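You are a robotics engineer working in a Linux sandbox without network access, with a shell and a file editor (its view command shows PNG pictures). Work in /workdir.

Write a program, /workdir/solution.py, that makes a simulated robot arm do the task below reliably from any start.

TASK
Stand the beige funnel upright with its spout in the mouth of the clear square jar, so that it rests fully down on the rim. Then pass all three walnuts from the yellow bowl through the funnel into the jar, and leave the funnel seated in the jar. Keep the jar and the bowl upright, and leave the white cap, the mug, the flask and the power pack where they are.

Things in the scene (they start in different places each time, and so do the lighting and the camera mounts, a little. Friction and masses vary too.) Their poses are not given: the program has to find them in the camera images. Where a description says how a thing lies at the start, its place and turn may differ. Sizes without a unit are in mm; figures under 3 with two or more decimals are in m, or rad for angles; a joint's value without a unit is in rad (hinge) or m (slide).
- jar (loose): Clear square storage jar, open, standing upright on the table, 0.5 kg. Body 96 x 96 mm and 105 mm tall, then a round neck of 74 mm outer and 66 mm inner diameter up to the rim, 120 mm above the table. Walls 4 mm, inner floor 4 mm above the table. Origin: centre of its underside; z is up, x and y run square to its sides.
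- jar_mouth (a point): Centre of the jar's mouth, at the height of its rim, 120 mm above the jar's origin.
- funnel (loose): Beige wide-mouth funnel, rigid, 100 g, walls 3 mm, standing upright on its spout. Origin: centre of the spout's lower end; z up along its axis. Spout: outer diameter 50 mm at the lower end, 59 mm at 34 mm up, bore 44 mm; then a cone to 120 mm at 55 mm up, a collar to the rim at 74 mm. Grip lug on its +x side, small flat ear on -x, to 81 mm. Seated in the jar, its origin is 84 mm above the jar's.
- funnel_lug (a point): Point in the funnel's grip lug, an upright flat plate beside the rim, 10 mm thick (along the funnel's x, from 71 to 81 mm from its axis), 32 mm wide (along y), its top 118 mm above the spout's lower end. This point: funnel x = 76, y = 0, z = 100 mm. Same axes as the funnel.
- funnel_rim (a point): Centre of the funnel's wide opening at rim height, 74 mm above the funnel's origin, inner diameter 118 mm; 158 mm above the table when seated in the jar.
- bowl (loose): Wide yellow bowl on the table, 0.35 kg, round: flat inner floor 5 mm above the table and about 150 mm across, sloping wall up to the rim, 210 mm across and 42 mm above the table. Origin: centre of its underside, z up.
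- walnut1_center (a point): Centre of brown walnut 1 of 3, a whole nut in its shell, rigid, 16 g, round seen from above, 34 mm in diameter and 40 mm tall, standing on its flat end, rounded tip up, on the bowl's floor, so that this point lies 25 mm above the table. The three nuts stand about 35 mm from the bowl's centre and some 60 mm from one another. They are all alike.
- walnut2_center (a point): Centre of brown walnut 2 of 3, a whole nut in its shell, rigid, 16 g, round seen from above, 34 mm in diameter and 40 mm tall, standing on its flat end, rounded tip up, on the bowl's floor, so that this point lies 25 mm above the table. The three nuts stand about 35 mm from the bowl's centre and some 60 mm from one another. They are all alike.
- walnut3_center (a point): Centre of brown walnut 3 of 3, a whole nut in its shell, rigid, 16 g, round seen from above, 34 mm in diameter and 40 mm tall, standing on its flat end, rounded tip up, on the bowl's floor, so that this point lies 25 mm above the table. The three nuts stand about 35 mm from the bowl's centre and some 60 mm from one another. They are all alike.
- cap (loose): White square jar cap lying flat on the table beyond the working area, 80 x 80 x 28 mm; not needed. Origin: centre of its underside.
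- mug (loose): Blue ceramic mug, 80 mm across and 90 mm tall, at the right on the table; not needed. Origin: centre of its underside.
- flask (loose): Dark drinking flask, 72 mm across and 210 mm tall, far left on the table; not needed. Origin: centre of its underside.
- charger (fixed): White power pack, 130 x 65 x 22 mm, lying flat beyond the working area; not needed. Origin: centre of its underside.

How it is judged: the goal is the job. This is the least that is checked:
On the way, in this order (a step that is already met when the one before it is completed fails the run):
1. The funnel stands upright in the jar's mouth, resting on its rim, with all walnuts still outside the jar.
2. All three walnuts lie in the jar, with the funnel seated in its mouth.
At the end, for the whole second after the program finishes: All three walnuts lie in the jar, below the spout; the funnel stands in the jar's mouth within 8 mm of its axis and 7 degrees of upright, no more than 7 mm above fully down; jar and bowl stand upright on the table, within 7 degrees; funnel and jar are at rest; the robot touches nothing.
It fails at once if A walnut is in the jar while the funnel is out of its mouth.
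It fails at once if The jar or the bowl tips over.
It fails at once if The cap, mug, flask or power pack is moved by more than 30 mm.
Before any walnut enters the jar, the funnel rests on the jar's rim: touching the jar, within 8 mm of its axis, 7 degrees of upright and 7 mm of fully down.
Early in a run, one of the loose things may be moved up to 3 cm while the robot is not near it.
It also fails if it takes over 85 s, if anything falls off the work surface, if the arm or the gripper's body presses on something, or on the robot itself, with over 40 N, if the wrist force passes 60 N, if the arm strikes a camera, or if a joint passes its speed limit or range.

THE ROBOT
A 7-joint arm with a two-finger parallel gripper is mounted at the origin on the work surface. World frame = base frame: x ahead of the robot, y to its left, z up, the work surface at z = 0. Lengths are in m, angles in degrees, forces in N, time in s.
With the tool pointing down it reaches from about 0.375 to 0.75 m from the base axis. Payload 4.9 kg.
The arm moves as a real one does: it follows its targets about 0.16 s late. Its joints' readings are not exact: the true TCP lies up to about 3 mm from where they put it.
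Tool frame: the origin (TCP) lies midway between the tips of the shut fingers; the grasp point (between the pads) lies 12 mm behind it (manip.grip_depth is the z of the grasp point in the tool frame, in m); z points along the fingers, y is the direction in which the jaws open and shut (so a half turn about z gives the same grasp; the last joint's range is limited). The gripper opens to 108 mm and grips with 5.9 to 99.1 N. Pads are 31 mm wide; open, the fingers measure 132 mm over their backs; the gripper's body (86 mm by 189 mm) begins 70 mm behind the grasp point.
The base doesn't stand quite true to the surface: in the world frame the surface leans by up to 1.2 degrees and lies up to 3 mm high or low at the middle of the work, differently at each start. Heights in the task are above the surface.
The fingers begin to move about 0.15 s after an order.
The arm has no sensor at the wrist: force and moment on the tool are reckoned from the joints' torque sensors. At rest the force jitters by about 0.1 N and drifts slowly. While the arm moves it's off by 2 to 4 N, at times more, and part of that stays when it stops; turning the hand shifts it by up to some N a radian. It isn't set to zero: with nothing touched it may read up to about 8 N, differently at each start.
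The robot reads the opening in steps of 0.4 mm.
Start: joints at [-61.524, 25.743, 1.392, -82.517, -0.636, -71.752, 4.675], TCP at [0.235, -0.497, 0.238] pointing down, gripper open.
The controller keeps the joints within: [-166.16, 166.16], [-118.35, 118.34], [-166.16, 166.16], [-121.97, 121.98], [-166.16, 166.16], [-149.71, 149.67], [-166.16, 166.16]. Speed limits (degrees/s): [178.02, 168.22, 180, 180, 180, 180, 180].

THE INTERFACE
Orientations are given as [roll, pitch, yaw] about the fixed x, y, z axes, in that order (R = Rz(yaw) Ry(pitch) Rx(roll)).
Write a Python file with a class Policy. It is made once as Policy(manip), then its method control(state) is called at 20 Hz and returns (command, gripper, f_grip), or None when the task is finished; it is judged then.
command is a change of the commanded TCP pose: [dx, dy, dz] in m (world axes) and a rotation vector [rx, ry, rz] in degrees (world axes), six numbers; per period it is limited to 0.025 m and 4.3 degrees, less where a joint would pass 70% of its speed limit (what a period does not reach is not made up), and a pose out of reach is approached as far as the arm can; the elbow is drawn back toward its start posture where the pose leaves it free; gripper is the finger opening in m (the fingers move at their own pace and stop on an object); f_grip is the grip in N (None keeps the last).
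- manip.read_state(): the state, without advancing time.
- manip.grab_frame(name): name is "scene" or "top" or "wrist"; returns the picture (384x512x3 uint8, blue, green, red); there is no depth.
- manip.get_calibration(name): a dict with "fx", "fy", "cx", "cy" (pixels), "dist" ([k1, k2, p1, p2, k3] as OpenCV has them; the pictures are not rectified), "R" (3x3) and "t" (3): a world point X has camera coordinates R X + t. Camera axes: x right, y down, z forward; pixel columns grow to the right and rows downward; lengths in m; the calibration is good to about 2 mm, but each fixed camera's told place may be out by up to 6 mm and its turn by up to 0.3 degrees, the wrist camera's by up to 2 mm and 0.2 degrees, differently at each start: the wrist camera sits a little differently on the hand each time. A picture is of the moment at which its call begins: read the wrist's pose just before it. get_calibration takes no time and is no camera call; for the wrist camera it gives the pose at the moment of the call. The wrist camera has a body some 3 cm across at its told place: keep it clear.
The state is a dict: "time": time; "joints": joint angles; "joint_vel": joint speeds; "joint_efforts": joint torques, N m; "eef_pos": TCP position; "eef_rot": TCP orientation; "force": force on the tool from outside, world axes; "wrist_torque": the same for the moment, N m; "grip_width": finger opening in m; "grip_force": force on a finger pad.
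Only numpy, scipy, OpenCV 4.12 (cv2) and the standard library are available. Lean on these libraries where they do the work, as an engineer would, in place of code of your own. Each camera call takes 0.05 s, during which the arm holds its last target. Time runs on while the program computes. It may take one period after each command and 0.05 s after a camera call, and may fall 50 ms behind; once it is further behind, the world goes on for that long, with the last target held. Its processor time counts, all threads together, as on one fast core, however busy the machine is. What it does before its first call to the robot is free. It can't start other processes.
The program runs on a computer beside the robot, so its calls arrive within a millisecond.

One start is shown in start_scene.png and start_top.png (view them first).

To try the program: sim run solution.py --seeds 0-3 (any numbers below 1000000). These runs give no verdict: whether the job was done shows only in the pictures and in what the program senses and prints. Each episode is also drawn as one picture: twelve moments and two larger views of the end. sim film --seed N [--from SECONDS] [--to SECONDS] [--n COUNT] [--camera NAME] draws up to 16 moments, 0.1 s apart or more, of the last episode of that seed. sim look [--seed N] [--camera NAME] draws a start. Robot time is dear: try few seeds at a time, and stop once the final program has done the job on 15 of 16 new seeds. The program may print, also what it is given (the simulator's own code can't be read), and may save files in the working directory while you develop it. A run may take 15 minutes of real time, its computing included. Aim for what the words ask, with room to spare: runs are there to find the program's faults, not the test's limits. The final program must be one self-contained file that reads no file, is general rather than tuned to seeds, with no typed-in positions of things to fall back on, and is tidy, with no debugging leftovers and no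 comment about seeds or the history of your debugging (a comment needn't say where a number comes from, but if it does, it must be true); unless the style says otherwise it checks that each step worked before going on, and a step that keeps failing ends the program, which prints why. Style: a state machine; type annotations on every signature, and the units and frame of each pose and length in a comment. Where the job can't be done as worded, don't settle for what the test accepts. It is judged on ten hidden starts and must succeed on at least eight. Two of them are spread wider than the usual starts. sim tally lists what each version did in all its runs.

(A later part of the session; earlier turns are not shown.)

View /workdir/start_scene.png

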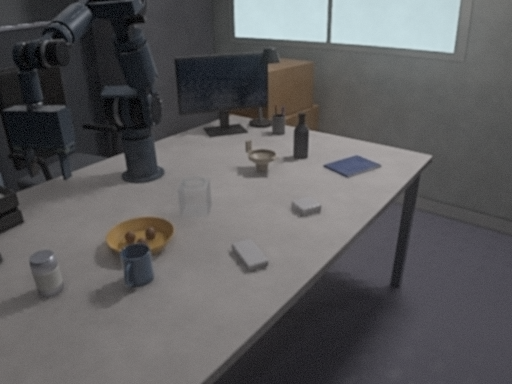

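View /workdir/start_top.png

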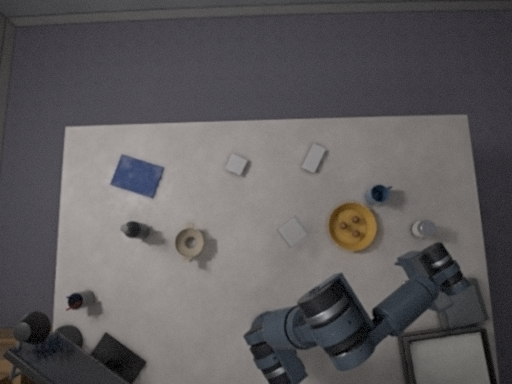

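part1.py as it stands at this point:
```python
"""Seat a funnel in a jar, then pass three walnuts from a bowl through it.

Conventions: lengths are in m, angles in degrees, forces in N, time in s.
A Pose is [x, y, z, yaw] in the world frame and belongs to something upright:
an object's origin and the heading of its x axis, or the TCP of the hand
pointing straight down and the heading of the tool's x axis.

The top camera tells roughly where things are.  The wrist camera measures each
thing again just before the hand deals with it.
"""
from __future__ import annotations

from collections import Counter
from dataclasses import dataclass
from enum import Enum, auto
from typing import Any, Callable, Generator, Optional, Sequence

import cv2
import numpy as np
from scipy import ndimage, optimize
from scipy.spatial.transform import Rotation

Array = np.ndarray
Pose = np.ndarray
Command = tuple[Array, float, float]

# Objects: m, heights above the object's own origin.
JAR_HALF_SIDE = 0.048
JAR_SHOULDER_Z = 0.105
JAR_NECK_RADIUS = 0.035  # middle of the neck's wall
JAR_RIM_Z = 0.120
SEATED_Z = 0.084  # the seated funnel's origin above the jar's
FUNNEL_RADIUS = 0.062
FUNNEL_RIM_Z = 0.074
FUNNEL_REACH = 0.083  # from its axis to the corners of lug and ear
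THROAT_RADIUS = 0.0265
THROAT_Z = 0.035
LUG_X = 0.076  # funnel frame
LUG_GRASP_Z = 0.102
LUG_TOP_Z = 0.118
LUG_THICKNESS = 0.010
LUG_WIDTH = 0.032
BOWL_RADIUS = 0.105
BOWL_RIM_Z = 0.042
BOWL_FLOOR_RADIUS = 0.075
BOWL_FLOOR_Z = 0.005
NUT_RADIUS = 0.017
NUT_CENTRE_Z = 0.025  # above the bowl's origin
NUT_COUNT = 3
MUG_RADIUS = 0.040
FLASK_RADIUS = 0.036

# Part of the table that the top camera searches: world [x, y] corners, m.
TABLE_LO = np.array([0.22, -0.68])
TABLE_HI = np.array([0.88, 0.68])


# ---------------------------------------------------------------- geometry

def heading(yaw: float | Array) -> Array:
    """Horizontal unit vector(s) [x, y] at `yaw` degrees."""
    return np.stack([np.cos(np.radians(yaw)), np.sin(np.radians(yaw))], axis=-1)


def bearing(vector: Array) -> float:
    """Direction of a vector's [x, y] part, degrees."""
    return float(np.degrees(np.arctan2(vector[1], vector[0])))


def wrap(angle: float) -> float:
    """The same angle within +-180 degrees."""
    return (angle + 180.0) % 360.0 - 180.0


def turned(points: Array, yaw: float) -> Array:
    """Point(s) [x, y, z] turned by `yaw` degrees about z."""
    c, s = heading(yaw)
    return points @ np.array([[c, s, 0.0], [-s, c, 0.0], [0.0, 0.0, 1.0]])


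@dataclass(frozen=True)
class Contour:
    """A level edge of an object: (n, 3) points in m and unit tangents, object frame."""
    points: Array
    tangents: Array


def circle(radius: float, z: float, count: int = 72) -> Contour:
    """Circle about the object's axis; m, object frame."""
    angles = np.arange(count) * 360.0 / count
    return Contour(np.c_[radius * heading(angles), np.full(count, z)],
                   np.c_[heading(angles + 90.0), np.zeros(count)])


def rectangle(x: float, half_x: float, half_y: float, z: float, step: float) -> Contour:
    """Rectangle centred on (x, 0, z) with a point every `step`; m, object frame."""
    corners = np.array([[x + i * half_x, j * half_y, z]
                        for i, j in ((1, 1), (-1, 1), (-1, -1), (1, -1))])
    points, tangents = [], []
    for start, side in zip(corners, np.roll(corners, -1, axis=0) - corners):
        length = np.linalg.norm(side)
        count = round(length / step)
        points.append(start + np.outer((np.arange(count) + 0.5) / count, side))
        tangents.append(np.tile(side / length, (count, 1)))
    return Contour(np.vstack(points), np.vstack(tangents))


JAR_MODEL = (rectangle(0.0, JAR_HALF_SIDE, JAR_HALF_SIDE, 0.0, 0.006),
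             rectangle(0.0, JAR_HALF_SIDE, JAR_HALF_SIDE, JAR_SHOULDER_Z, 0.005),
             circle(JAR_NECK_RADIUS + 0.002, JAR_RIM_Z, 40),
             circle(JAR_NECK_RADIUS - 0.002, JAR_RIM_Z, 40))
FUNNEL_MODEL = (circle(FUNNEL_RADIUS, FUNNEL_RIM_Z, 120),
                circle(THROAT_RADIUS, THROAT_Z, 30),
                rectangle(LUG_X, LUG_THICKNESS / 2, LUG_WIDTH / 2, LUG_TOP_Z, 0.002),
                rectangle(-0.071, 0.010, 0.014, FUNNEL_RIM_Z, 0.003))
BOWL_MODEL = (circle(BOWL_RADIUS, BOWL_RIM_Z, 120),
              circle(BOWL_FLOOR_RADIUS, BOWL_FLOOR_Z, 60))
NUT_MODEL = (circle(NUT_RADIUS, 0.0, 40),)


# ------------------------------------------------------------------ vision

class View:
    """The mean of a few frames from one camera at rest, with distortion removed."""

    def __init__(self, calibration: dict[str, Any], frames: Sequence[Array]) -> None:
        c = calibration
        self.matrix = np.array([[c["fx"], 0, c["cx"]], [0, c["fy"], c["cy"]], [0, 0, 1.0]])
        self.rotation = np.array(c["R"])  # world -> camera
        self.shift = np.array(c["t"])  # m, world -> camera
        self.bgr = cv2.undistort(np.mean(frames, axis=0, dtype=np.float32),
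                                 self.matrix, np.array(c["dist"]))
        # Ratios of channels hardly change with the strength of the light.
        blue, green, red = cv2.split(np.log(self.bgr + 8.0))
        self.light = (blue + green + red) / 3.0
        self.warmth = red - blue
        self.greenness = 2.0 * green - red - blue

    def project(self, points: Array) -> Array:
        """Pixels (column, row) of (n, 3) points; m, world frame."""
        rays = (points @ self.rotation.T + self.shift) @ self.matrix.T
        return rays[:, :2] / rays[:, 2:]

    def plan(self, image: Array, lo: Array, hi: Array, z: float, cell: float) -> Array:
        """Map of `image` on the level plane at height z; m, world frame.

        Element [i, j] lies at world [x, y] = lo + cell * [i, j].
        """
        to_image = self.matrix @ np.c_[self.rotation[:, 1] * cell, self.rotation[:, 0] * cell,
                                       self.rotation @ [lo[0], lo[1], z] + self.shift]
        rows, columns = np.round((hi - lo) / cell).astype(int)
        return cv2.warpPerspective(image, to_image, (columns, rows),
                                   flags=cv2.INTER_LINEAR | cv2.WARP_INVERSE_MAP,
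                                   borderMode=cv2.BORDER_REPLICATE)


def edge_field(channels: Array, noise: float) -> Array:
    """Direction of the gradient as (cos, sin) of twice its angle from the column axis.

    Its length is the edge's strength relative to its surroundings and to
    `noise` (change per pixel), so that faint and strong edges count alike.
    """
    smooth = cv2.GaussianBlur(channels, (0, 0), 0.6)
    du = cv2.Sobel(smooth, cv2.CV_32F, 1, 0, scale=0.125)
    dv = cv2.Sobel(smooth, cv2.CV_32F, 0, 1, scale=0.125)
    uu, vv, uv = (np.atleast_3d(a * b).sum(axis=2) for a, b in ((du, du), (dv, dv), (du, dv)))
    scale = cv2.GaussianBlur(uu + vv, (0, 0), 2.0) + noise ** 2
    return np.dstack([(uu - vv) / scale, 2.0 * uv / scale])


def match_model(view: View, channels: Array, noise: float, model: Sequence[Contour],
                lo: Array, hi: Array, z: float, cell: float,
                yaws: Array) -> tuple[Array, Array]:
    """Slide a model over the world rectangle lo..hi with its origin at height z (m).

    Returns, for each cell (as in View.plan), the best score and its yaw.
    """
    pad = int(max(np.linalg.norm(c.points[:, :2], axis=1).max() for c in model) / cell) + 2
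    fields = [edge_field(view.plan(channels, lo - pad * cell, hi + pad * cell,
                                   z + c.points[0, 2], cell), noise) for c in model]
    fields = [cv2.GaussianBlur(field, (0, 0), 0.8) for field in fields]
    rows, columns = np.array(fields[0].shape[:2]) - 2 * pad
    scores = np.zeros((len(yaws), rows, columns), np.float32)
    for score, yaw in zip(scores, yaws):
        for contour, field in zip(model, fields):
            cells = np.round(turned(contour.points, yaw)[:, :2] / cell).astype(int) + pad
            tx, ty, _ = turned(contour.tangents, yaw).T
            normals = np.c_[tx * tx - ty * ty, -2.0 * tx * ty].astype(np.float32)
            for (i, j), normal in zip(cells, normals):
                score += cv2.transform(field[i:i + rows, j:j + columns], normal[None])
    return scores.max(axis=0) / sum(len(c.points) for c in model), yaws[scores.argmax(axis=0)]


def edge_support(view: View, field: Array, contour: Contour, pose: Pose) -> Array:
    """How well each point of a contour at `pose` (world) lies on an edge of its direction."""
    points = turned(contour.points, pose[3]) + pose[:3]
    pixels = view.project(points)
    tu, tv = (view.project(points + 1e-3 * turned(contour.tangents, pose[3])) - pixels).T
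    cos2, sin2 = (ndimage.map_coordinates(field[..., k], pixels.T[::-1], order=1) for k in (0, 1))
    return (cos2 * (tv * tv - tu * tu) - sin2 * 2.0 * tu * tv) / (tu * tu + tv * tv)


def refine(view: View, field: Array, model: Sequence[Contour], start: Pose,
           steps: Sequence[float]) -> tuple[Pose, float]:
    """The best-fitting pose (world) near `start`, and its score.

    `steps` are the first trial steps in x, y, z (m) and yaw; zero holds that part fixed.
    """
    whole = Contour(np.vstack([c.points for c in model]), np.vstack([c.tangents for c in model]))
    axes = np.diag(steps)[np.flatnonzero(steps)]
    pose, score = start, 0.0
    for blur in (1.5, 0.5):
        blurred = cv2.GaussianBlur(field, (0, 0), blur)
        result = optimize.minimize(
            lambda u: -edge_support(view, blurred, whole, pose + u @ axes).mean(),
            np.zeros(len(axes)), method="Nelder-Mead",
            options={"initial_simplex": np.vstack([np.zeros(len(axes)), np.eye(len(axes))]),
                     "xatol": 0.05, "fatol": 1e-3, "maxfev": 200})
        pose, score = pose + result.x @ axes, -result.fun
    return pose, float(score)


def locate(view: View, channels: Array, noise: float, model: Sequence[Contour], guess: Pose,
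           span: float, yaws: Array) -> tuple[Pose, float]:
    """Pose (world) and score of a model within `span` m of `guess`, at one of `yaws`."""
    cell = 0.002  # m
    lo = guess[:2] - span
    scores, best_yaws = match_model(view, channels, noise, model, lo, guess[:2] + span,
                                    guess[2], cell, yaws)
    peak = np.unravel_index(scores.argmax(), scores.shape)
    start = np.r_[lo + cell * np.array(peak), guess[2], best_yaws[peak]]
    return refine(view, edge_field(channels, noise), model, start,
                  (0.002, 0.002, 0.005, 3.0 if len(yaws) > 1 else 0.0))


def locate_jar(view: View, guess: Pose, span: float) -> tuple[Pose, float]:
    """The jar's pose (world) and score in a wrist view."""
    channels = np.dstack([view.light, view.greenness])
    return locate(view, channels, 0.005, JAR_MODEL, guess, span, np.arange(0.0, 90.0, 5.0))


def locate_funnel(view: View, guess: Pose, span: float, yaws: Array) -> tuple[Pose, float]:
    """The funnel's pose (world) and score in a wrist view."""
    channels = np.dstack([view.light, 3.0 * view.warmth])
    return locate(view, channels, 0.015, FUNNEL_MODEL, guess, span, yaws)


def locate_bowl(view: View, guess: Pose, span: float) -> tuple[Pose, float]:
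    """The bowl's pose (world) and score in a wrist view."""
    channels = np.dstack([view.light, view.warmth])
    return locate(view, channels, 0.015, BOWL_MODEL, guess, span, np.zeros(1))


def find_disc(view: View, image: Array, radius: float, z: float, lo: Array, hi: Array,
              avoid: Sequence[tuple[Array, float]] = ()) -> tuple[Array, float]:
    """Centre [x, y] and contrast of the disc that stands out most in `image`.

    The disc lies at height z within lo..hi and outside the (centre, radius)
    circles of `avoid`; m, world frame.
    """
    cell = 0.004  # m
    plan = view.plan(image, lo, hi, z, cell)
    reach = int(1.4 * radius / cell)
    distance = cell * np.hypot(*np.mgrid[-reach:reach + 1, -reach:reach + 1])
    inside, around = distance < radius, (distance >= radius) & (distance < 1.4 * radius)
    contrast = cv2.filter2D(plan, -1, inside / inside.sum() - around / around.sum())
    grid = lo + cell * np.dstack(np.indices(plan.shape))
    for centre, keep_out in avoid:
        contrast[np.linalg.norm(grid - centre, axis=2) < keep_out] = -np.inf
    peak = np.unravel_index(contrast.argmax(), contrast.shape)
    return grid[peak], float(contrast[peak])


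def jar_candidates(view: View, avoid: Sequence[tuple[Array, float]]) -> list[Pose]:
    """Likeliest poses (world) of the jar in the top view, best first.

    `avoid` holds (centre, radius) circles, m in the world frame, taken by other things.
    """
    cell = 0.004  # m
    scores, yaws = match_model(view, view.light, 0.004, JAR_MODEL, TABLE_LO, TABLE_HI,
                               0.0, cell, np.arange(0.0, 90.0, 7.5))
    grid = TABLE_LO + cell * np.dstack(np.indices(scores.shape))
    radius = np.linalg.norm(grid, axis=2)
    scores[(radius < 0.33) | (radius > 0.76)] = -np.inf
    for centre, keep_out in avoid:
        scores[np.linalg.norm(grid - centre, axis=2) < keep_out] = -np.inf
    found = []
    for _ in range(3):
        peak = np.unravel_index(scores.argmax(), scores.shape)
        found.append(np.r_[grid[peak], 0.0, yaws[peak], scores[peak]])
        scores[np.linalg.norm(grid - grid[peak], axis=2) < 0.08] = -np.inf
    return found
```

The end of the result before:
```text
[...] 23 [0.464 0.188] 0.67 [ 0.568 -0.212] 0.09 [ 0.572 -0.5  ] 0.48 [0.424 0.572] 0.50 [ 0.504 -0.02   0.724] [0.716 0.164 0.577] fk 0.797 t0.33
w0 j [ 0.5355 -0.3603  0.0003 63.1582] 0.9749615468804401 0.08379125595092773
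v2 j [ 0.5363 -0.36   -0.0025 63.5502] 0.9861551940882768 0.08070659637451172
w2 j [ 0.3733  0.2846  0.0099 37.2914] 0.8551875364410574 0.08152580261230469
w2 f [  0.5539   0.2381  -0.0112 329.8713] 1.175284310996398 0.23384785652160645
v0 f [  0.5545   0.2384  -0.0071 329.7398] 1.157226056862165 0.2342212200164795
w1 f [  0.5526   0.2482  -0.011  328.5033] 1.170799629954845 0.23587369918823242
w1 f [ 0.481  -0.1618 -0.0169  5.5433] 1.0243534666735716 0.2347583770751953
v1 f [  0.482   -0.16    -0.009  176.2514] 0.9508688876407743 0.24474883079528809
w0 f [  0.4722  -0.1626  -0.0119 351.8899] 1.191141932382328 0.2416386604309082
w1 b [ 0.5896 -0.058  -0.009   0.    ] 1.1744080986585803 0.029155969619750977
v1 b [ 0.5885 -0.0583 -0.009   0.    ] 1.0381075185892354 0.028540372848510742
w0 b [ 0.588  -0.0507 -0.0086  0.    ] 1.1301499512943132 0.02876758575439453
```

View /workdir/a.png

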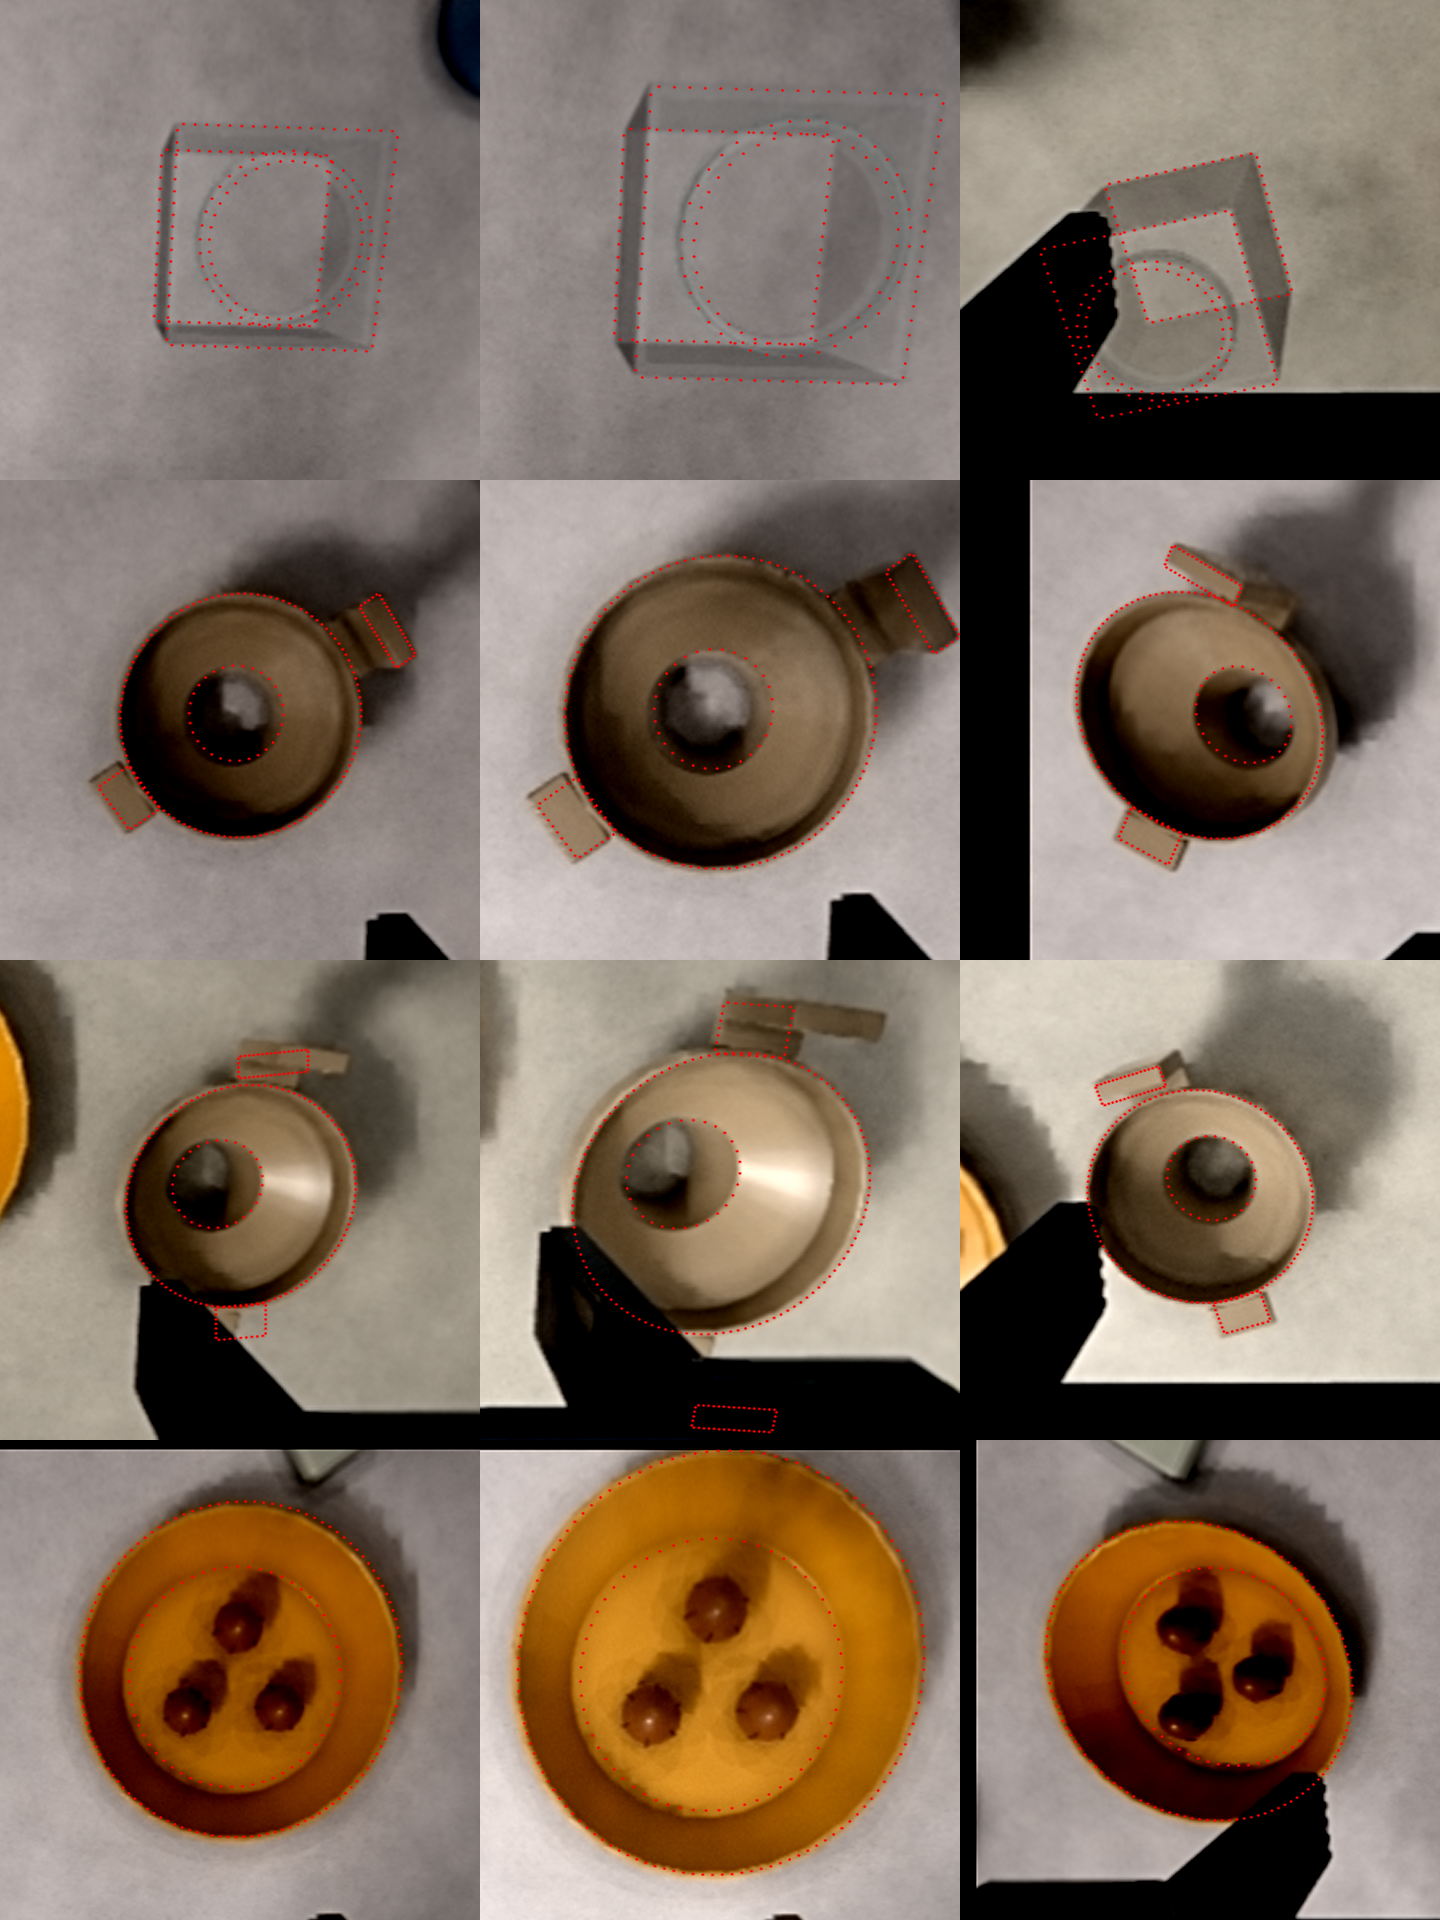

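```bash
cd /workdir; python3 - <<'E'
s=open('part1.py').read()
s=s.replace('''    cell = 0.004  # m
    plan = view.plan(image''','''    cell = min(0.004, radius / 12.0)  # m
    plan = view.plan(image''')
s=s.replace('''    scores[(radius < 0.33) | (radius > 0.76)] = -np.inf
''','''    scores -= 3.0 * np.maximum(radius - WORK_RADII[1], 0.0)  # the square cap lies out there
    scores[(radius < 0.33) | (radius > 0.78)] = -np.inf
''')
s=s.replace("yaws[peak], scores[peak]])","yaws[peak]])")
s=s.replace('''

# ---------------------------------------------------------------- geometry''','''
# Hand: rectangles (x from, x to, y from, y to) seen from above; m, about the TCP,
# x toward the wrist camera.
NUT_OPENING = 0.058
FINGER_BOXES = ((-0.016, 0.016, NUT_OPENING / 2, NUT_OPENING / 2 + 0.013),
                (-0.016, 0.016, -NUT_OPENING / 2 - 0.013, -NUT_OPENING / 2))
BODY_BOX = (-0.043, 0.043, -0.095, 0.095)
CAMERA_BOX = (0.0, 0.100, -0.025, 0.025)
FULL_OPENING = 0.108  # m
LUG_OPENING = 0.040  # m
LUG_GRIP = 40.0  # N
NUT_GRIP = 15.0  # N

# Motion.
PERIOD = 0.05  # s
FAST = 0.35  # m/s
MODERATE = 0.15  # m/s
SLOW = 0.04  # m/s
CREEP = 0.008  # m/s
TURN_RATE = 75.0  # degrees/s
MAX_TWIST = 135.0  # degrees between the hand's yaw and the TCP's bearing from the base
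WORK_RADII = (0.40, 0.68)  # m from the base axis, where the arm moves freely at every height used
TRAVEL_Z = 0.245  # m, world: TCP height that clears everything on the table
CARRY_Z = 0.315  # m, world: the same with the funnel in the hand
NUT_RELEASE_Z = 0.066  # m, the held nut's centre above the funnel's origin
BUMP_FORCE = 10.0  # N
SEAT_FORCE = 2.5  # N

MAX_FAILURES = 3  # of any one step
TIME_LIMIT = 82.0  # s


# ---------------------------------------------------------------- geometry''')
s=s.replace('''@dataclass(frozen=True)
class Contour''','''def box_gap(box: Sequence[float], hand: Pose, centre: Array, radius: float) -> float:
    """Gap (m) from a rectangle of the hand at `hand` to a disc at `centre`, world frame."""
    x, y, _ = turned(np.r_[centre[:2] - hand[:2], 0.0], -hand[3])
    return float(np.hypot(max(box[0] - x, 0.0, x - box[1]),
                          max(box[2] - y, 0.0, y - box[3]))) - radius


@dataclass(frozen=True)
class Contour''')
s+='''

def locate_nuts(view: View, bowl: Pose) -> list[Array]:
    """Centres [x, y, z] (m, world) of the walnuts in the bowl, clearest first."""
    z = bowl[2] + NUT_CENTRE_Z
    lo, hi = bowl[:2] - BOWL_RADIUS, bowl[:2] + BOWL_RADIUS
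    field = edge_field(np.dstack([view.light, 3.0 * view.greenness]), 0.015)
    nuts, taken = [], []
    for _ in range(2 * NUT_COUNT):
        centre, contrast = find_disc(view, view.brownness, NUT_RADIUS, z, lo, hi, taken)
        if contrast < MIN_NUT_CONTRAST:
            break
        taken.append((centre, 1.7 * NUT_RADIUS))
        if np.linalg.norm(centre - bowl[:2]) < BOWL_FLOOR_RADIUS:
            pose, _ = refine(view, field, NUT_MODEL, np.r_[centre, z, 0.0], (0.001, 0.001, 0, 0))
            nuts.append(pose[:3])
    return nuts


def funnel_tilt(view: View, funnel: Pose) -> float:
    """Lean of the funnel at `funnel` (world) in degrees, from its throat's offset to its rim."""
    field = edge_field(np.dstack([view.light, 3.0 * view.warmth]), 0.015)
    rim, throat = (refine(view, field, [contour], funnel, (0.001, 0.001, 0, 0))[0]
                   for contour in FUNNEL_MODEL[:2])
    return float(np.degrees(np.arctan2(np.linalg.norm(rim - throat), FUNNEL_RIM_Z - THROAT_Z)))


def throat_blockage(view: View, funnel: Pose) -> float:
    """Share of the spout's inner wall that walnut colour hides; funnel pose in the world frame.

    The view must be from a little to one side.  What shows through the spout is left out.
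    """
    def covered(contour: Contour) -> Array:
        mask = np.zeros(view.light.shape, np.uint8)
        cv2.fillConvexPoly(mask, np.round(view.project(contour.points + funnel[:3])).astype(np.int32), 1)
        return mask.astype(bool)

    wall = covered(circle(THROAT_RADIUS, THROAT_Z)) & ~covered(circle(THROAT_RADIUS, 0.0))
    cone = covered(circle(0.7 * FUNNEL_RADIUS, THROAT_Z)) & ~covered(circle(THROAT_RADIUS, THROAT_Z))
    return float(np.mean(view.warmth[wall] > np.median(view.warmth[cone]) + 0.15))


# ------------------------------------------------------------------- robot

class StepFailed(Exception):
    """A step's check failed; the program goes on in state `resume`."""

    def __init__(self, reason: str, resume: State) -> None:
        super().__init__(reason)
        self.resume = resume


class Robot:
    """Motions and pictures.  The generator methods yield one command per period."""

    def __init__(self, manip: Any) -> None:
        self.manip = manip
        self.state: dict[str, Any] = manip.read_state()
        self.opening = FULL_OPENING  # m
        self.grip = NUT_GRIP  # N
        self.target: Pose = self.measured()  # commanded TCP pose, world
        camera = manip.get_calibration("wrist")
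        place = -np.array(camera["R"]).T @ np.array(camera["t"])  # m, world
        # The wrist camera's place from the TCP: m, in world axes when the hand's yaw is zero.
        self.camera_offset = turned(place - self.target[:3], -self.target[3])

    def measured(self) -> Pose:
        """The TCP's pose (world), with its yaw within half a turn of its bearing."""
        position = self.state["eef_pos"]
        return np.r_[position, bearing(position) + wrap(self.state["eef_rot"][2] - bearing(position))]

    def view(self, camera: str, frames: int = 3) -> View:
        """A still picture from the named camera."""
        calibration = self.manip.get_calibration(camera)
        return View(calibration, [self.manip.grab_frame(camera) for _ in range(frames)])

    def wait(self, seconds: float) -> Motion:
        """Hold the target."""
        for _ in range(round(seconds / PERIOD)):
            yield np.zeros(6), self.opening, self.grip

    def step_to(self, pose: Pose) -> Command:
        """The command that shifts the target to a nearby pose (world)."""
        change, self.target = pose - self.target, pose
        return np.r_[change[:3], 0.0, 0.0, change[3]], self.opening, self.grip

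    def path(self, waypoints: Sequence[Pose], speed: float) -> Array:
        """One pose (world) per period through `waypoints`, at up to `speed` m/s.

        The path swings about the base axis, and its corners and ends are smoothed.
        """
        polar = np.array([[np.hypot(*p[:2]), bearing(p), p[2], p[3]]
                          for p in (self.target, *waypoints)])
        radius, swing, rise, turn = np.diff(polar, axis=0).T
        arc = np.radians(swing) * np.maximum(polar[:-1, 0], polar[1:, 0])
        durations = np.max([np.linalg.norm([radius, arc, rise], axis=0) / speed,
                            np.abs(turn) / TURN_RATE, np.abs(turn - swing) / TURN_RATE], axis=0)
        knots = np.r_[0.0, np.cumsum(durations + 1e-6)]
        window = 7 if speed > SLOW else 3  # periods
        times = PERIOD * np.arange(1 - window, knots[-1] / PERIOD + window)
        r, angle, z, yaw = (np.convolve(np.interp(times, knots, column), np.ones(window) / window,
                                        "valid") for column in polar.T)
        return np.c_[r[:, None] * heading(angle), z, yaw][1:]

    def move(self, *waypoints: Pose, speed: float = FAST, settle: float = 0.3) -> Motion:
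        """Move through free space and wait `settle` s at the end; poses in the world frame."""
        for pose in self.path(waypoints, speed):
            yield self.step_to(pose)
        yield from self.wait(settle)
        if settle and np.linalg.norm(self.measured()[:3] - self.target[:3]) > 0.005:
            # The controller dropped part of the motion: make it up.
            goal, self.target = self.target, self.measured()
            for pose in self.path([goal], MODERATE):
                yield self.step_to(pose)
            yield from self.wait(settle)

    def at_height(self, z: float) -> Pose:
        """The present target moved to world height z (m)."""
        return np.r_[self.target[:2], z, self.target[3]]

    def descend(self, z: float, speed: float, force: float) -> Generator[Command, None, bool]:
        """Go straight down to world height z (m); True if `force` N stopped the hand."""
        path = self.path([self.at_height(z)], speed)
        readings = []
        for pose in [*path, *[path[-1]] * 4]:
            yield self.step_to(pose)
            readings.append(self.state["force"][2])
            if readings[-1] - min(readings) > force:
                yield self.step_to(self.at_height(self.measured()[2]))
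                return True
        return False

    def set_fingers(self, opening: float, grip: float) -> Motion:
        """Order an opening (m) and grip (N), and wait until the fingers stop."""
        self.opening, self.grip = opening, grip
        yield from self.wait(0.25)
        for _ in range(20):
            before = self.state["grip_width"]
            yield from self.wait(0.1)
            if abs(self.state["grip_width"] - before) < 0.0005:
                return

    def holds(self, width: float, tolerance: float) -> bool:
        """Whether the fingers have stopped on something `width` m wide."""
        return abs(self.state["grip_width"] - width) < tolerance

    def viewpoint(self, point: Array, z: float, yaw: float) -> Pose:
        """TCP pose at height z that puts the wrist camera nearly over `point`; m, world."""
        xy = point[:2] - turned(self.camera_offset - [0.012, 0.0, 0.0], yaw)[:2]
        radius = np.linalg.norm(xy)
        return np.r_[xy * np.clip(radius, 0.37, 0.72) / radius, z, yaw]

    def turn_cost(self, pose: Pose) -> float:
        """Effort of taking a TCP pose (world): degrees to turn, plus penalties near limits."""
        twist = pose[3] - bearing(pose)
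        radius = np.linalg.norm(pose[:2])
        overreach = max(WORK_RADII[0] - radius, radius - WORK_RADII[1], 0.0)
        return (abs(twist - self.target[3] + bearing(self.target)) + 0.5 * abs(twist)
                + 100.0 * max(abs(twist) - MAX_TWIST, 0.0) + 5000.0 * overreach)


def yaw_choices(point: Array) -> Array:
    """Yaws (degrees, world) that the hand can take near `point`."""
    return bearing(point) + np.arange(-MAX_TWIST, MAX_TWIST + 1.0, 5.0)


def within_work_radii(pose: Pose, z: float) -> Pose:
    """`pose` (world) at height z (m), drawn to where the arm moves freely."""
    radius = np.linalg.norm(pose[:2])
    return np.r_[pose[:2] * np.clip(radius, *WORK_RADII) / radius, z, pose[3]]


# ----------------------------------------------------------- state machine

class State(Enum):
    SURVEY = auto()
    FIND_JAR = auto()
    FIND_FUNNEL = auto()
    GRASP_FUNNEL = auto()
    AIM_FUNNEL = auto()
    SEAT_FUNNEL = auto()
    CHECK_SEAT = auto()
    FIND_NUT = auto()
    GRASP_NUT = auto()
    DROP_NUT = auto()
    CHECK_DROP = auto()
    DONE = auto()


Motion = Generator[Command, None, None]
Step = Generator[Command, None, State]


class Policy:
    """Each state's method yields commands and returns the next state, or raises StepFailed."""

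    def __init__(self, manip: Any) -> None:
        cv2.setNumThreads(1)
        self.robot = Robot(manip)
        self.grip_depth = -manip.grip_depth  # m from the TCP up to the grasp point
        # Latest estimates, world frame: poses, and [x, y] in m for the mug and the flask.
        self.jar: Pose = np.zeros(4)
        self.funnel: Pose = np.zeros(4)
        self.bowl: Pose = np.zeros(4)
        self.mug: Array = np.zeros(2)
        self.flask: Array = np.zeros(2)
        self.jar_guesses: list[Pose] = []
        self.grasp: Pose = np.zeros(4)  # TCP pose of the next grasp, world
        self.held: Pose = np.zeros(4)  # the funnel from the TCP: m, and yaw, with hand yaw zero
        self.delivered = 0
        self.commands = self.run()

    def control(self, state: dict[str, Any]) -> Optional[Command]:
        """One period of the state machine; None ends the program."""
        self.robot.state = state
        if state["time"] > TIME_LIMIT:
            print(f"Stopped: out of time with {self.delivered} walnut(s) delivered.")
            return None
        return next(self.commands, None)

    def run(self) -> Motion:
        """Go from state to state until the job is done or one step keeps failing."""
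        steps: dict[State, Callable[[], Step]] = {
            State.SURVEY: self.survey, State.FIND_JAR: self.find_jar,
            State.FIND_FUNNEL: self.find_funnel, State.GRASP_FUNNEL: self.grasp_funnel,
            State.AIM_FUNNEL: self.aim_funnel, State.SEAT_FUNNEL: self.seat_funnel,
            State.CHECK_SEAT: self.check_seat, State.FIND_NUT: self.find_nut,
            State.GRASP_NUT: self.grasp_nut, State.DROP_NUT: self.drop_nut,
            State.CHECK_DROP: self.check_drop}
        failures: Counter[State] = Counter()
        state = State.SURVEY
        while state is not State.DONE:
            try:
                state = yield from steps[state]()
            except StepFailed as failure:
                failures[state] += 1
                print(f"{state.name} failed: {failure}")
                if failures[state] >= MAX_FAILURES:
                    print(f"Stopped: {state.name} failed {MAX_FAILURES} times.")
                    return
                state = failure.resume
        print("Done: the funnel is seated and all walnuts have passed through it.")

    def rise(self, z: float = TRAVEL_Z) -> Pose:
        """The waypoint straight above the TCP at world height z (m) or higher."""
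        return self.robot.at_height(max(z, self.robot.target[2]))

    def look(self, point: Array, z: float, yaw: Optional[float] = None) -> Generator[Command, None, View]:
        """Travel to view `point` with the TCP at height z (m, world), and take the picture.

        Without a `yaw`, the most convenient one is used.
        """
        robot = self.robot
        yaws = yaw_choices(point) if yaw is None else [yaw]
        pose = min((robot.viewpoint(point, z, y) for y in yaws), key=robot.turn_cost)
        yield from robot.move(self.rise(), np.r_[pose[:2], max(z, TRAVEL_Z), pose[3]], pose)
        return robot.view("wrist")

    def survey(self) -> Step:
        """Place everything roughly from the top camera."""
        view = self.robot.view("top", frames=6)
        warmth = view.warmth - np.median(view.plan(view.warmth, TABLE_LO, TABLE_HI, 0.0, 0.01))
        bowl, yellow = find_disc(view, np.maximum(warmth, 0.0), BOWL_RADIUS, BOWL_RIM_Z,
                                 TABLE_LO, TABLE_HI)
        funnel, beige = find_disc(view, np.clip(warmth, 0.0, 0.2), FUNNEL_RADIUS, FUNNEL_RIM_Z,
                                  TABLE_LO, TABLE_HI, [(bowl, 0.15)])
        yield from self.robot.wait(PERIOD)
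        if yellow < 0.15 or beige < 0.03:
            raise StepFailed("the bowl or the funnel is not in the top view", State.SURVEY)
        self.bowl, self.funnel = np.r_[bowl, 0.0, 0.0], np.r_[funnel, 0.0, 0.0]
        # The mug is the blue disc on the right, the flask the dark, colourless one on the left.
        self.mug, _ = find_disc(view, np.maximum(-warmth, 0.0), MUG_RADIUS, 0.07,
                                TABLE_LO, TABLE_HI * [1, 0])
        self.flask, _ = find_disc(view, -view.light - 2.0 * np.abs(warmth), FLASK_RADIUS, 0.13,
                                  TABLE_LO * [1, 0], TABLE_HI, [(bowl, 0.12), (funnel, 0.08)])
        self.jar_guesses = jar_candidates(
            view, [(bowl, 0.14), (funnel, 0.10), (self.mug, 0.08), (self.flask, 0.08)])
        return State.FIND_JAR

    def find_jar(self) -> Step:
        """Confirm the likeliest remaining guess at the jar from close by."""
        guess = self.jar_guesses.pop(0)
        view = yield from self.look(guess, TRAVEL_Z)
        self.jar, score = locate_jar(view, guess, 0.06)
        if score < MIN_JAR_SCORE:
            raise StepFailed(f"no jar here (score {score:.2f})", State.FIND_JAR)
        return State.FIND_FUNNEL

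    def lug_grasp(self) -> Pose:
        """TCP pose (world) that takes the funnel's lug by its flat faces."""
        lug = self.funnel[:3] + turned(np.array([LUG_X, 0.0, LUG_GRASP_Z]), self.funnel[3])
        poses = [np.r_[lug[:2], lug[2] - self.grip_depth,
                       bearing(lug) + wrap(self.funnel[3] + side - bearing(lug))]
                 for side in (-90.0, 90.0)]
        return min(poses, key=self.robot.turn_cost)

    def find_funnel(self) -> Step:
        """Find the funnel's lug, then measure again with the hand turned for the grasp."""
        robot = self.robot
        robot.opening = FULL_OPENING
        view = yield from self.look(self.funnel, TRAVEL_Z)
        funnel, score = locate_funnel(view, self.funnel, 0.05, np.arange(0.0, 360.0, 5.0))
        if score >= MIN_FUNNEL_SCORE:
            self.funnel = funnel
            view = yield from self.look(funnel, funnel[2] + 0.19, self.lug_grasp()[3])
            funnel, score = locate_funnel(view, funnel, 0.036, np.arange(0.0, 360.0, 5.0))
        if score < MIN_FUNNEL_SCORE:
            raise StepFailed(f"no upright funnel here (score {score:.2f})", State.FIND_FUNNEL)
        self.funnel = funnel
        self.grasp = self.lug_grasp()
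        return State.GRASP_FUNNEL

    def grasp_funnel(self) -> Step:
        """Take the funnel by its lug and lift it."""
        robot, grasp = self.robot, self.grasp
        robot.opening = LUG_OPENING
        yield from robot.move(np.r_[grasp[:2], robot.target[2], grasp[3]], grasp + [0, 0, 0.04, 0],
                              speed=MODERATE)
        if (yield from robot.descend(grasp[2], SLOW, BUMP_FORCE)):
            raise StepFailed("the hand bumped on the way down to the lug", State.FIND_FUNNEL)
        yield from robot.set_fingers(0.0, LUG_GRIP)
        if not robot.holds(LUG_THICKNESS, 0.003):
            yield from robot.set_fingers(LUG_OPENING, LUG_GRIP)
            raise StepFailed("the fingers missed the lug", State.FIND_FUNNEL)
        # The pads square the lug to the hand and centre it between them.
        hand = robot.measured()
        side = np.sign(wrap(self.funnel[3] - hand[3]))
        x, _, z = turned(self.funnel[:3] - hand[:3], -hand[3])
        self.held = np.array([x, -side * LUG_X, z, side * 90.0])
        yield from robot.move(robot.at_height(hand[2] + 0.02), speed=MODERATE, settle=0.0)
        return State.AIM_FUNNEL

    def seat_pose(self, yaw: float) -> Pose:
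        """TCP pose (world) at which the held funnel rests in the jar."""
        return np.r_[self.jar[:3] + [0.0, 0.0, SEATED_Z] - turned(self.held[:3], yaw), yaw]

    def aim_funnel(self) -> Step:
        """Carry the funnel beside the jar and measure the jar past it."""
        robot = self.robot

        def beside_jar(yaw: float) -> Pose:
            aside = turned(np.array([0.0, 0.25 * self.held[1], 0.0]), yaw)
            return robot.viewpoint(self.jar[:3] + aside, self.jar[2] + TRAVEL_Z, yaw)

        def cost(yaw: float) -> float:
            # Lug and ear should not point at a nearby bowl, where the hand needs room.
            to_bowl = self.bowl[:2] - self.jar[:2]
            in_line = abs(heading(yaw + self.held[3]) @ heading(bearing(to_bowl)))
            crowding = 3000.0 * max(0.26 - np.linalg.norm(to_bowl), 0.0) * in_line
            return robot.turn_cost(self.seat_pose(yaw)) + robot.turn_cost(beside_jar(yaw)) + crowding

        pose = beside_jar(min(yaw_choices(self.jar), key=cost))
        yield from robot.move(self.rise(), within_work_radii(robot.target, CARRY_Z),
                              within_work_radii(pose, CARRY_Z), pose)
        if not robot.holds(LUG_THICKNESS, 0.003):
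            raise StepFailed("the funnel slipped out of the hand", State.FIND_FUNNEL)
        jar, score = locate_jar(robot.view("wrist", frames=4), self.jar, 0.04)
        if score < MIN_JAR_SCORE:
            raise StepFailed(f"lost sight of the jar (score {score:.2f})", State.AIM_FUNNEL)
        self.jar = jar
        return State.SEAT_FUNNEL

    def seat_funnel(self) -> Step:
        """Lower the spout into the mouth until the rim carries the funnel, and let go."""
        robot = self.robot
        seat = self.seat_pose(robot.target[3])
        above = seat + [0.0, 0.0, JAR_RIM_Z - SEATED_Z + 0.010, 0.0]
        yield from robot.move(np.r_[seat[:2], robot.target[2], seat[3]], above, speed=MODERATE)
        if (yield from robot.descend(seat[2] + 0.006, SLOW, BUMP_FORCE)):
            raise StepFailed("the spout hit the jar's rim", State.AIM_FUNNEL)
        if not (yield from robot.descend(seat[2] - 0.010, CREEP, SEAT_FORCE)):
            raise StepFailed("the funnel did not meet the jar's rim", State.AIM_FUNNEL)
        yield from robot.wait(0.2)
        hand = robot.measured()
        self.funnel = np.r_[hand[:3] + turned(self.held[:3], hand[3]), hand[3] + self.held[3]]
        yield from robot.set_fingers(LUG_OPENING, LUG_GRIP)
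        yield from robot.move(self.rise(), speed=MODERATE, settle=0.0)
        return State.CHECK_SEAT

    def measure_seat(self, view: View, span: float, resume: State) -> None:
        """Update the seated funnel's pose, searching `span` m about the last one."""
        funnel, score = locate_funnel(view, self.funnel, span, self.funnel[3] + np.arange(-20.0, 21.0, 5.0))
        if score < MIN_FUNNEL_SCORE:
            raise StepFailed(f"no upright funnel on the jar (score {score:.2f})", resume)
        self.funnel = funnel
        height = funnel[2] - self.jar[2] - SEATED_Z  # m above fully down
        if abs(height) > 0.010:
            raise StepFailed(f"the funnel is {1000 * height:.0f} mm off its seat's height", resume)

    def check_seat(self) -> Step:
        """Make sure that the funnel sits square in the mouth before any walnut is moved."""
        self.robot.opening = FULL_OPENING
        view = yield from self.look(self.funnel, self.jar[2] + TRAVEL_Z, self.robot.target[3])
        self.measure_seat(view, 0.036, State.FIND_FUNNEL)
        tilt = funnel_tilt(view, self.funnel)
        if tilt > 5.0:
            raise StepFailed(f"the funnel leans by {tilt:.0f} degrees", State.FIND_FUNNEL)
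        return State.FIND_NUT

    def nut_grasp_cost(self, hand: Pose, others: Sequence[Array]) -> float:
        """Cost of a TCP pose (world) for a walnut: effort, and lack of room around the hand."""
        along = heading(self.funnel[3])
        tall = [(self.funnel[:2], FUNNEL_RADIUS), (self.funnel[:2] + 0.07 * along, 0.02),
                (self.funnel[:2] - 0.07 * along, 0.02), (self.jar[:2], 1.42 * JAR_HALF_SIDE),
                (self.flask, FLASK_RADIUS + 0.015)]
        lack = [0.025 - box_gap(box, hand, *disc) for box in (BODY_BOX, CAMERA_BOX) for disc in tall]
        lack.append(0.025 - box_gap(BODY_BOX, hand, self.mug, MUG_RADIUS + 0.015))
        for box in FINGER_BOXES:
            lack += [0.010 - box_gap(box, hand, other, NUT_RADIUS) for other in others]
            corners = turned(np.array([[x, y, 0.0] for x in box[:2] for y in box[2:]]), hand[3])
            spread = np.linalg.norm(corners[:, :2] + hand[:2] - self.bowl[:2], axis=1).max()
            lack.append(spread - BOWL_FLOOR_RADIUS)
        return self.robot.turn_cost(hand) + 30000.0 * np.maximum(lack, 0.0).sum()

    def find_nut(self) -> Step:
        """Measure the bowl and its walnuts, and choose the grasp with the most room."""
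        self.robot.opening = FULL_OPENING
        view = yield from self.look(self.bowl, self.bowl[2] + TRAVEL_Z)
        bowl, score = locate_bowl(view, self.bowl, 0.05)
        if score < MIN_BOWL_SCORE:
            raise StepFailed(f"no bowl here (score {score:.2f})", State.FIND_NUT)
        self.bowl = bowl
        nuts = locate_nuts(view, bowl)[:NUT_COUNT - self.delivered]
        if not nuts:
            raise StepFailed("no walnut in the bowl", State.FIND_NUT)
        options = [(np.r_[nut - [0.0, 0.0, self.grip_depth], yaw], nuts[:i] + nuts[i + 1:])
                   for i, nut in enumerate(nuts) for yaw in yaw_choices(nut)]
        self.grasp, _ = min(options, key=lambda option: self.nut_grasp_cost(*option))
        return State.GRASP_NUT

    def grasp_nut(self) -> Step:
        """Take the chosen walnut."""
        robot, grasp = self.robot, self.grasp
        robot.opening = NUT_OPENING
        yield from robot.move(np.r_[grasp[:2], robot.target[2], grasp[3]], grasp + [0, 0, 0.04, 0],
                              settle=0.2)
        if (yield from robot.descend(grasp[2], SLOW, BUMP_FORCE)):
            raise StepFailed("the hand bumped on the way down to a walnut", State.FIND_NUT)
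        yield from robot.set_fingers(0.0, NUT_GRIP)
        if not robot.holds(2.0 * NUT_RADIUS, 0.008):
            yield from robot.set_fingers(NUT_OPENING, NUT_GRIP)
            raise StepFailed("the fingers missed the walnut", State.FIND_NUT)
        return State.DROP_NUT

    def drop_nut(self) -> Step:
        """Measure the funnel again, lower the walnut to its throat and let go."""
        robot = self.robot
        # The long side of the gripper's body stays clear of the lug.
        yaws = [yaw for yaw in yaw_choices(self.funnel)
                if abs(heading(yaw) @ heading(self.funnel[3])) > 0.75]
        yaw = min(yaws, key=lambda y: robot.turn_cost(robot.viewpoint(self.funnel, TRAVEL_Z, y)))
        view = yield from self.look(self.funnel, self.jar[2] + TRAVEL_Z, yaw)
        if not robot.holds(2.0 * NUT_RADIUS, 0.008):
            raise StepFailed("the walnut slipped out of the hand", State.FIND_NUT)
        self.measure_seat(view, 0.036, State.DROP_NUT)
        release = np.r_[self.funnel[:2], self.funnel[2] + NUT_RELEASE_Z - self.grip_depth, yaw]
        yield from robot.move(np.r_[release[:2], robot.target[2], yaw], release + [0, 0, 0.02, 0],
                              speed=MODERATE, settle=0.2)
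        if (yield from robot.descend(release[2], SLOW, BUMP_FORCE)):
            raise StepFailed("the hand bumped the funnel", State.DROP_NUT)
        yield from robot.set_fingers(robot.state["grip_width"] + 0.012, NUT_GRIP)
        self.delivered += 1
        return State.CHECK_DROP

    def check_drop(self) -> Step:
        """Rise out of the funnel and make sure that it is still seated and empty."""
        robot = self.robot
        yield from robot.move(self.rise(self.jar[2] + TRAVEL_Z), settle=0.0)
        yield from robot.set_fingers(FULL_OPENING, NUT_GRIP)
        view = robot.view("wrist")
        self.measure_seat(view, 0.01, State.CHECK_DROP)
        if throat_blockage(view, self.funnel) > 0.3:
            raise StepFailed("a walnut is stuck in the funnel", State.CHECK_DROP)
        return State.DONE if self.delivered == NUT_COUNT else State.FIND_NUT
'''
s=s.replace('''MAX_FAILURES = 3''','''# Least scores that count as having found a thing.
MIN_JAR_SCORE = 0.55
MIN_FUNNEL_SCORE = 0.6
MIN_BOWL_SCORE = 0.6
MIN_NUT_CONTRAST = 0.03

MAX_FAILURES = 3''')
s=s.replace('''        self.greenness = 2.0 * green - red - blue
''','''        self.greenness = 2.0 * green - red - blue
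        self.brownness = 0.3 * self.warmth - self.greenness  # near zero on yellow and on grey
''')
open('solution.py','w').write(s)
E
sed -i 's/from part1/from solution/' ov.py t1.py t2.py
cat > cal_tail.py <<'E'

import pickle
class Policy(Policy):
    def run(self):
        r=self.robot; D={}
        yield from self.survey()
        yield from self.find_jar()
        for name,obj in (('j',self.jar),('f',self.funnel),('b',self.bowl)):
            yaw=bearing(obj); D[name]=[obj]
            p=r.viewpoint(obj,0.24,yaw)
            yield from r.move(self.rise(),p)
            for dy,z in ((0,.24),(-.09,.22),(0,.15),(.09,.22)):
                q=p.copy(); q[:2]+=heading(yaw+90)*dy; q[2]=z
                yield from r.move(q,settle=.5)
                D[name].append((r.manip.get_calibration('wrist'),[r.manip.grab_frame('wrist') for _ in range(3)]))
        b,_=locate_bowl(View(*D['b'][1]),self.bowl,.05)
        r.opening=0
        yaw=bearing(b)
        p=np.r_[b[:2]-heading(yaw)*.135,.22,yaw]
        yield from r.move(p,np.r_[p[:2],.02,yaw])
        for q in r.path([r.at_height(-.02)],CREEP):
            yield r.step_to(q)
            print(round(q[2]*1000,1),round(r.state['eef_pos'][2]*1000,1),r.state['force'].round(1),end=' | ')
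            if q[2]>.015: f0=r.state['force'][2]
            elif r.state['force'][2]>f0+8: break
        print('touch',r.state['eef_pos'],'bowl',b,r.state['grip_width'])
        yield from r.move(r.at_height(.1))
        pickle.dump(D,open(f'd/cal_{b[0]*1e4:.0f}.pkl','wb'))
E
cat solution.py cal_tail.py > cal.py; sim run cal.py --seeds 1,7
```

```text
seed 1: ran (27.55 s, 0.25 s of it while the program computed)
  peaks (forces smoothed over 0.04 s; joint_speed as a share of its limit): {'wrist_N': 19.71, 'joint_speed': 0.28}
  printed:
    19.9 21.8 [2.6 2.7 0.5] | 19.6 21.6 [2.7 2.5 0.8] | 19.2 21.3 [2.5 2.4 0.8] | 18.8 20.8 [3.1 2.7 0.6] | 18.4 20.3 [3.3 2.1 0.7] | 18.0 19.7 [3.3 2.4 0.7] | 17.6 19.2 [3.2 2.2 0.8] | 17.2 18.7 [3.4 2.1 0.5] | 16.8 18.2 [3.5 2.5 0.7] | 16.4 17.7 [3.1 2.6 0.9] | 16.0 17.3 [3.5 2.7 0.9] | 15.6 16.9 [3.5 2.6 0.6] | 15.2 16.5 [3.4 2.6 0.7] | 14.8 16.1 [3.7 2.8 0.5] | 14.4 15.7 [3.5 2.7 0.6] | 14.0 15.3 [3.6 2.5 0.5] | 13.6 14.9 [3.9 2.1 0.8] | 13.2 14.5 [3.8 2.3 0.5] | 12.8 14.1 [3.9 2.8 0.3] | 12.4 13.7 [3.7 2.8 0.4] | 12.0 13.3 [3.4 2.3 0.1] | 11.6 12.9 [3.2 2.  0.2] | 11.2 12.5 [3.3 2.3 0.2] | 10.8 12.1 [3.3 2.5 0.5] | 10.4 11.7 [3.2 2.5 0.6] | 10.0 11.3 [3.2 2.4 0.6] | 9.6 10.9 [3.  2.3 0.8] | 9.2 10.5 [3.1 2.7 0.1] | 8.8 10.1 [2.8 2.6 0.4] | 8.4 9.7 [3.  2.8 0.1] | 8.0 9.3 [ 3.2  2.6 -0. ] | 7.6 8.9 [3.1 2.6 0.1] | 7.2 8.5 [3.2 2.8 0.2] | 6.8 8.1 [3.1 2.9 0.3] | 6.4 7.7 [3.2 2.8 0.2] | 6.0 7.3 [2.9 2.8 0.3] | 5.6 6.9 [3.3 2.3 0.5] | 5.2 6.5 [3.1 2.5 0.2] | 4.8 6.1 [3.3 2.6 0.2] | 4.4 5.7 [3.3 2.4 0.3] | 4.0 5.3 [3.2 2.4 0.2] | 3.6 4.9 [3.5 2.6 0.2] | 3.2 4.5 [3.4 2.4 0.4] | 2.8 4.1 [3.4 2.6 0.6] | 2.4 3.7 [3.5 2.9 0.6] | 2.0 3.3 [3.5 2.8 0.6] | 1.6 3.0 [ 2.4  3.7 12.2] | touch [ 0.45512615 -0.04397585  0.00295858] bowl [ 0.589442   -0.05672344 -0.00706137  0.        ] 0.000365
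seed 7: ran (29.2 s, 0.25 s of it while the program computed)
  peaks (forces smoothed over 0.04 s; joint_speed as a share of its limit): {'wrist_N': 28.31, 'joint_speed': 0.32}
  printed:
    19.9 21.3 [-3.6 -1.6 -0. ] | 19.6 21.3 [-3.4 -1.4 -0.2] | 19.2 21.2 [-3.5 -1.5 -0.4] | 18.8 20.8 [-3.7 -1.7 -0.2] | 18.4 20.4 [-3.4 -2.  -0.3] | 18.0 19.8 [-3.5 -1.9 -0.2] | 17.6 19.3 [-3.3 -1.7 -0. ] | 17.2 18.8 [-3.4 -1.4  0.3] | 16.8 18.3 [-3.3 -1.8  0.5] | 16.4 17.8 [-3.3 -1.9  0.4] | 16.0 17.4 [-3.  -1.9  0.6] | 15.6 16.9 [-2.9 -1.8  0.7] | 15.2 16.5 [-2.6 -2.1  0.5] | 14.8 16.1 [-2.4 -1.8  1.1] | 14.4 15.7 [-2.3 -2.1  1.2] | 14.0 15.3 [-2.7 -2.3  1. ] | 13.6 14.9 [-2.6 -2.2  1.5] | 13.2 14.5 [-2.7 -2.1  1.5] | 12.8 14.1 [-2.4 -2.   1.4] | 12.4 13.7 [-2.6 -1.8  1.5] | 12.0 13.3 [-2.6 -2.1  1.6] | 11.6 12.9 [-2.2 -1.9  2. ] | 11.2 12.5 [-2.2 -1.9  2.1] | 10.8 12.1 [-2.3 -1.8  2.5] | 10.4 11.7 [-2.4 -1.9  2.5] | 10.0 11.3 [-2.7 -2.1  2.8] | 9.6 10.9 [-2.5 -2.1  2.6] | 9.2 10.5 [-2.5 -2.3  2.4] | 8.8 10.1 [-2.3 -2.1  2.8] | 8.4 9.7 [-2.3 -2.2  2.6] | 8.0 9.3 [-2.5 -1.9  2.7] | 7.6 8.9 [-2.2 -2.1  2.6] | 7.2 8.5 [-2.4 -1.9  2.2] | 6.8 8.1 [-2.8 -1.9  2.2] | 6.4 7.7 [-2.6 -2.   2.2] | 6.0 7.3 [-2.6 -2.   2.4] | 5.6 6.9 [-2.6 -2.   2.2] | 5.2 6.5 [-3.  -1.8  2.1] | 4.8 6.1 [-2.9 -1.6  2. ] | 4.4 5.7 [-3.1 -1.7  1.8] | 4.0 5.3 [-3.1 -1.8  1.6] | 3.6 4.9 [-3.  -1.6  1.8] | 3.2 4.5 [-2.9 -1.6  2. ] | 2.8 4.1 [-3.  -1.5  1.9] | 2.4 3.7 [-2.7 -1.7  2. ] | 2.0 3.3 [-2.8 -1.5  1.9] | 1.6 2.9 [-2.6 -1.5  1.8] | 1.2 2.5 [-2.3 -1.8  1.6] | 0.8 2.1 [-2.2 -1.8  1.7] | 0.4 1.7 [-2.2 -1.5  1.6] | 0.0 1.3 [-1.8 -1.7  1.3] | -0.4 0.9 [-1.9 -1.2  1.4] | -0.8 0.5 [-1.7 -2.   1.6] | -1.2 0.1 [-2.  -1.8  1.4] | -1.6 -0.2 [-3.5 -0.9 20.6] | touch [ 3.65909798e-01  3.37720973e-02 -1.98387214e-04] bowl [ 0.50027441  0.04660321 -0.01071167  0.        ] 0.000365
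seed 1 drawn, picture: /workdir/pics/film_29_1.png
seed 7 drawn, picture: /workdir/pics/film_29_7.png
2 run
```

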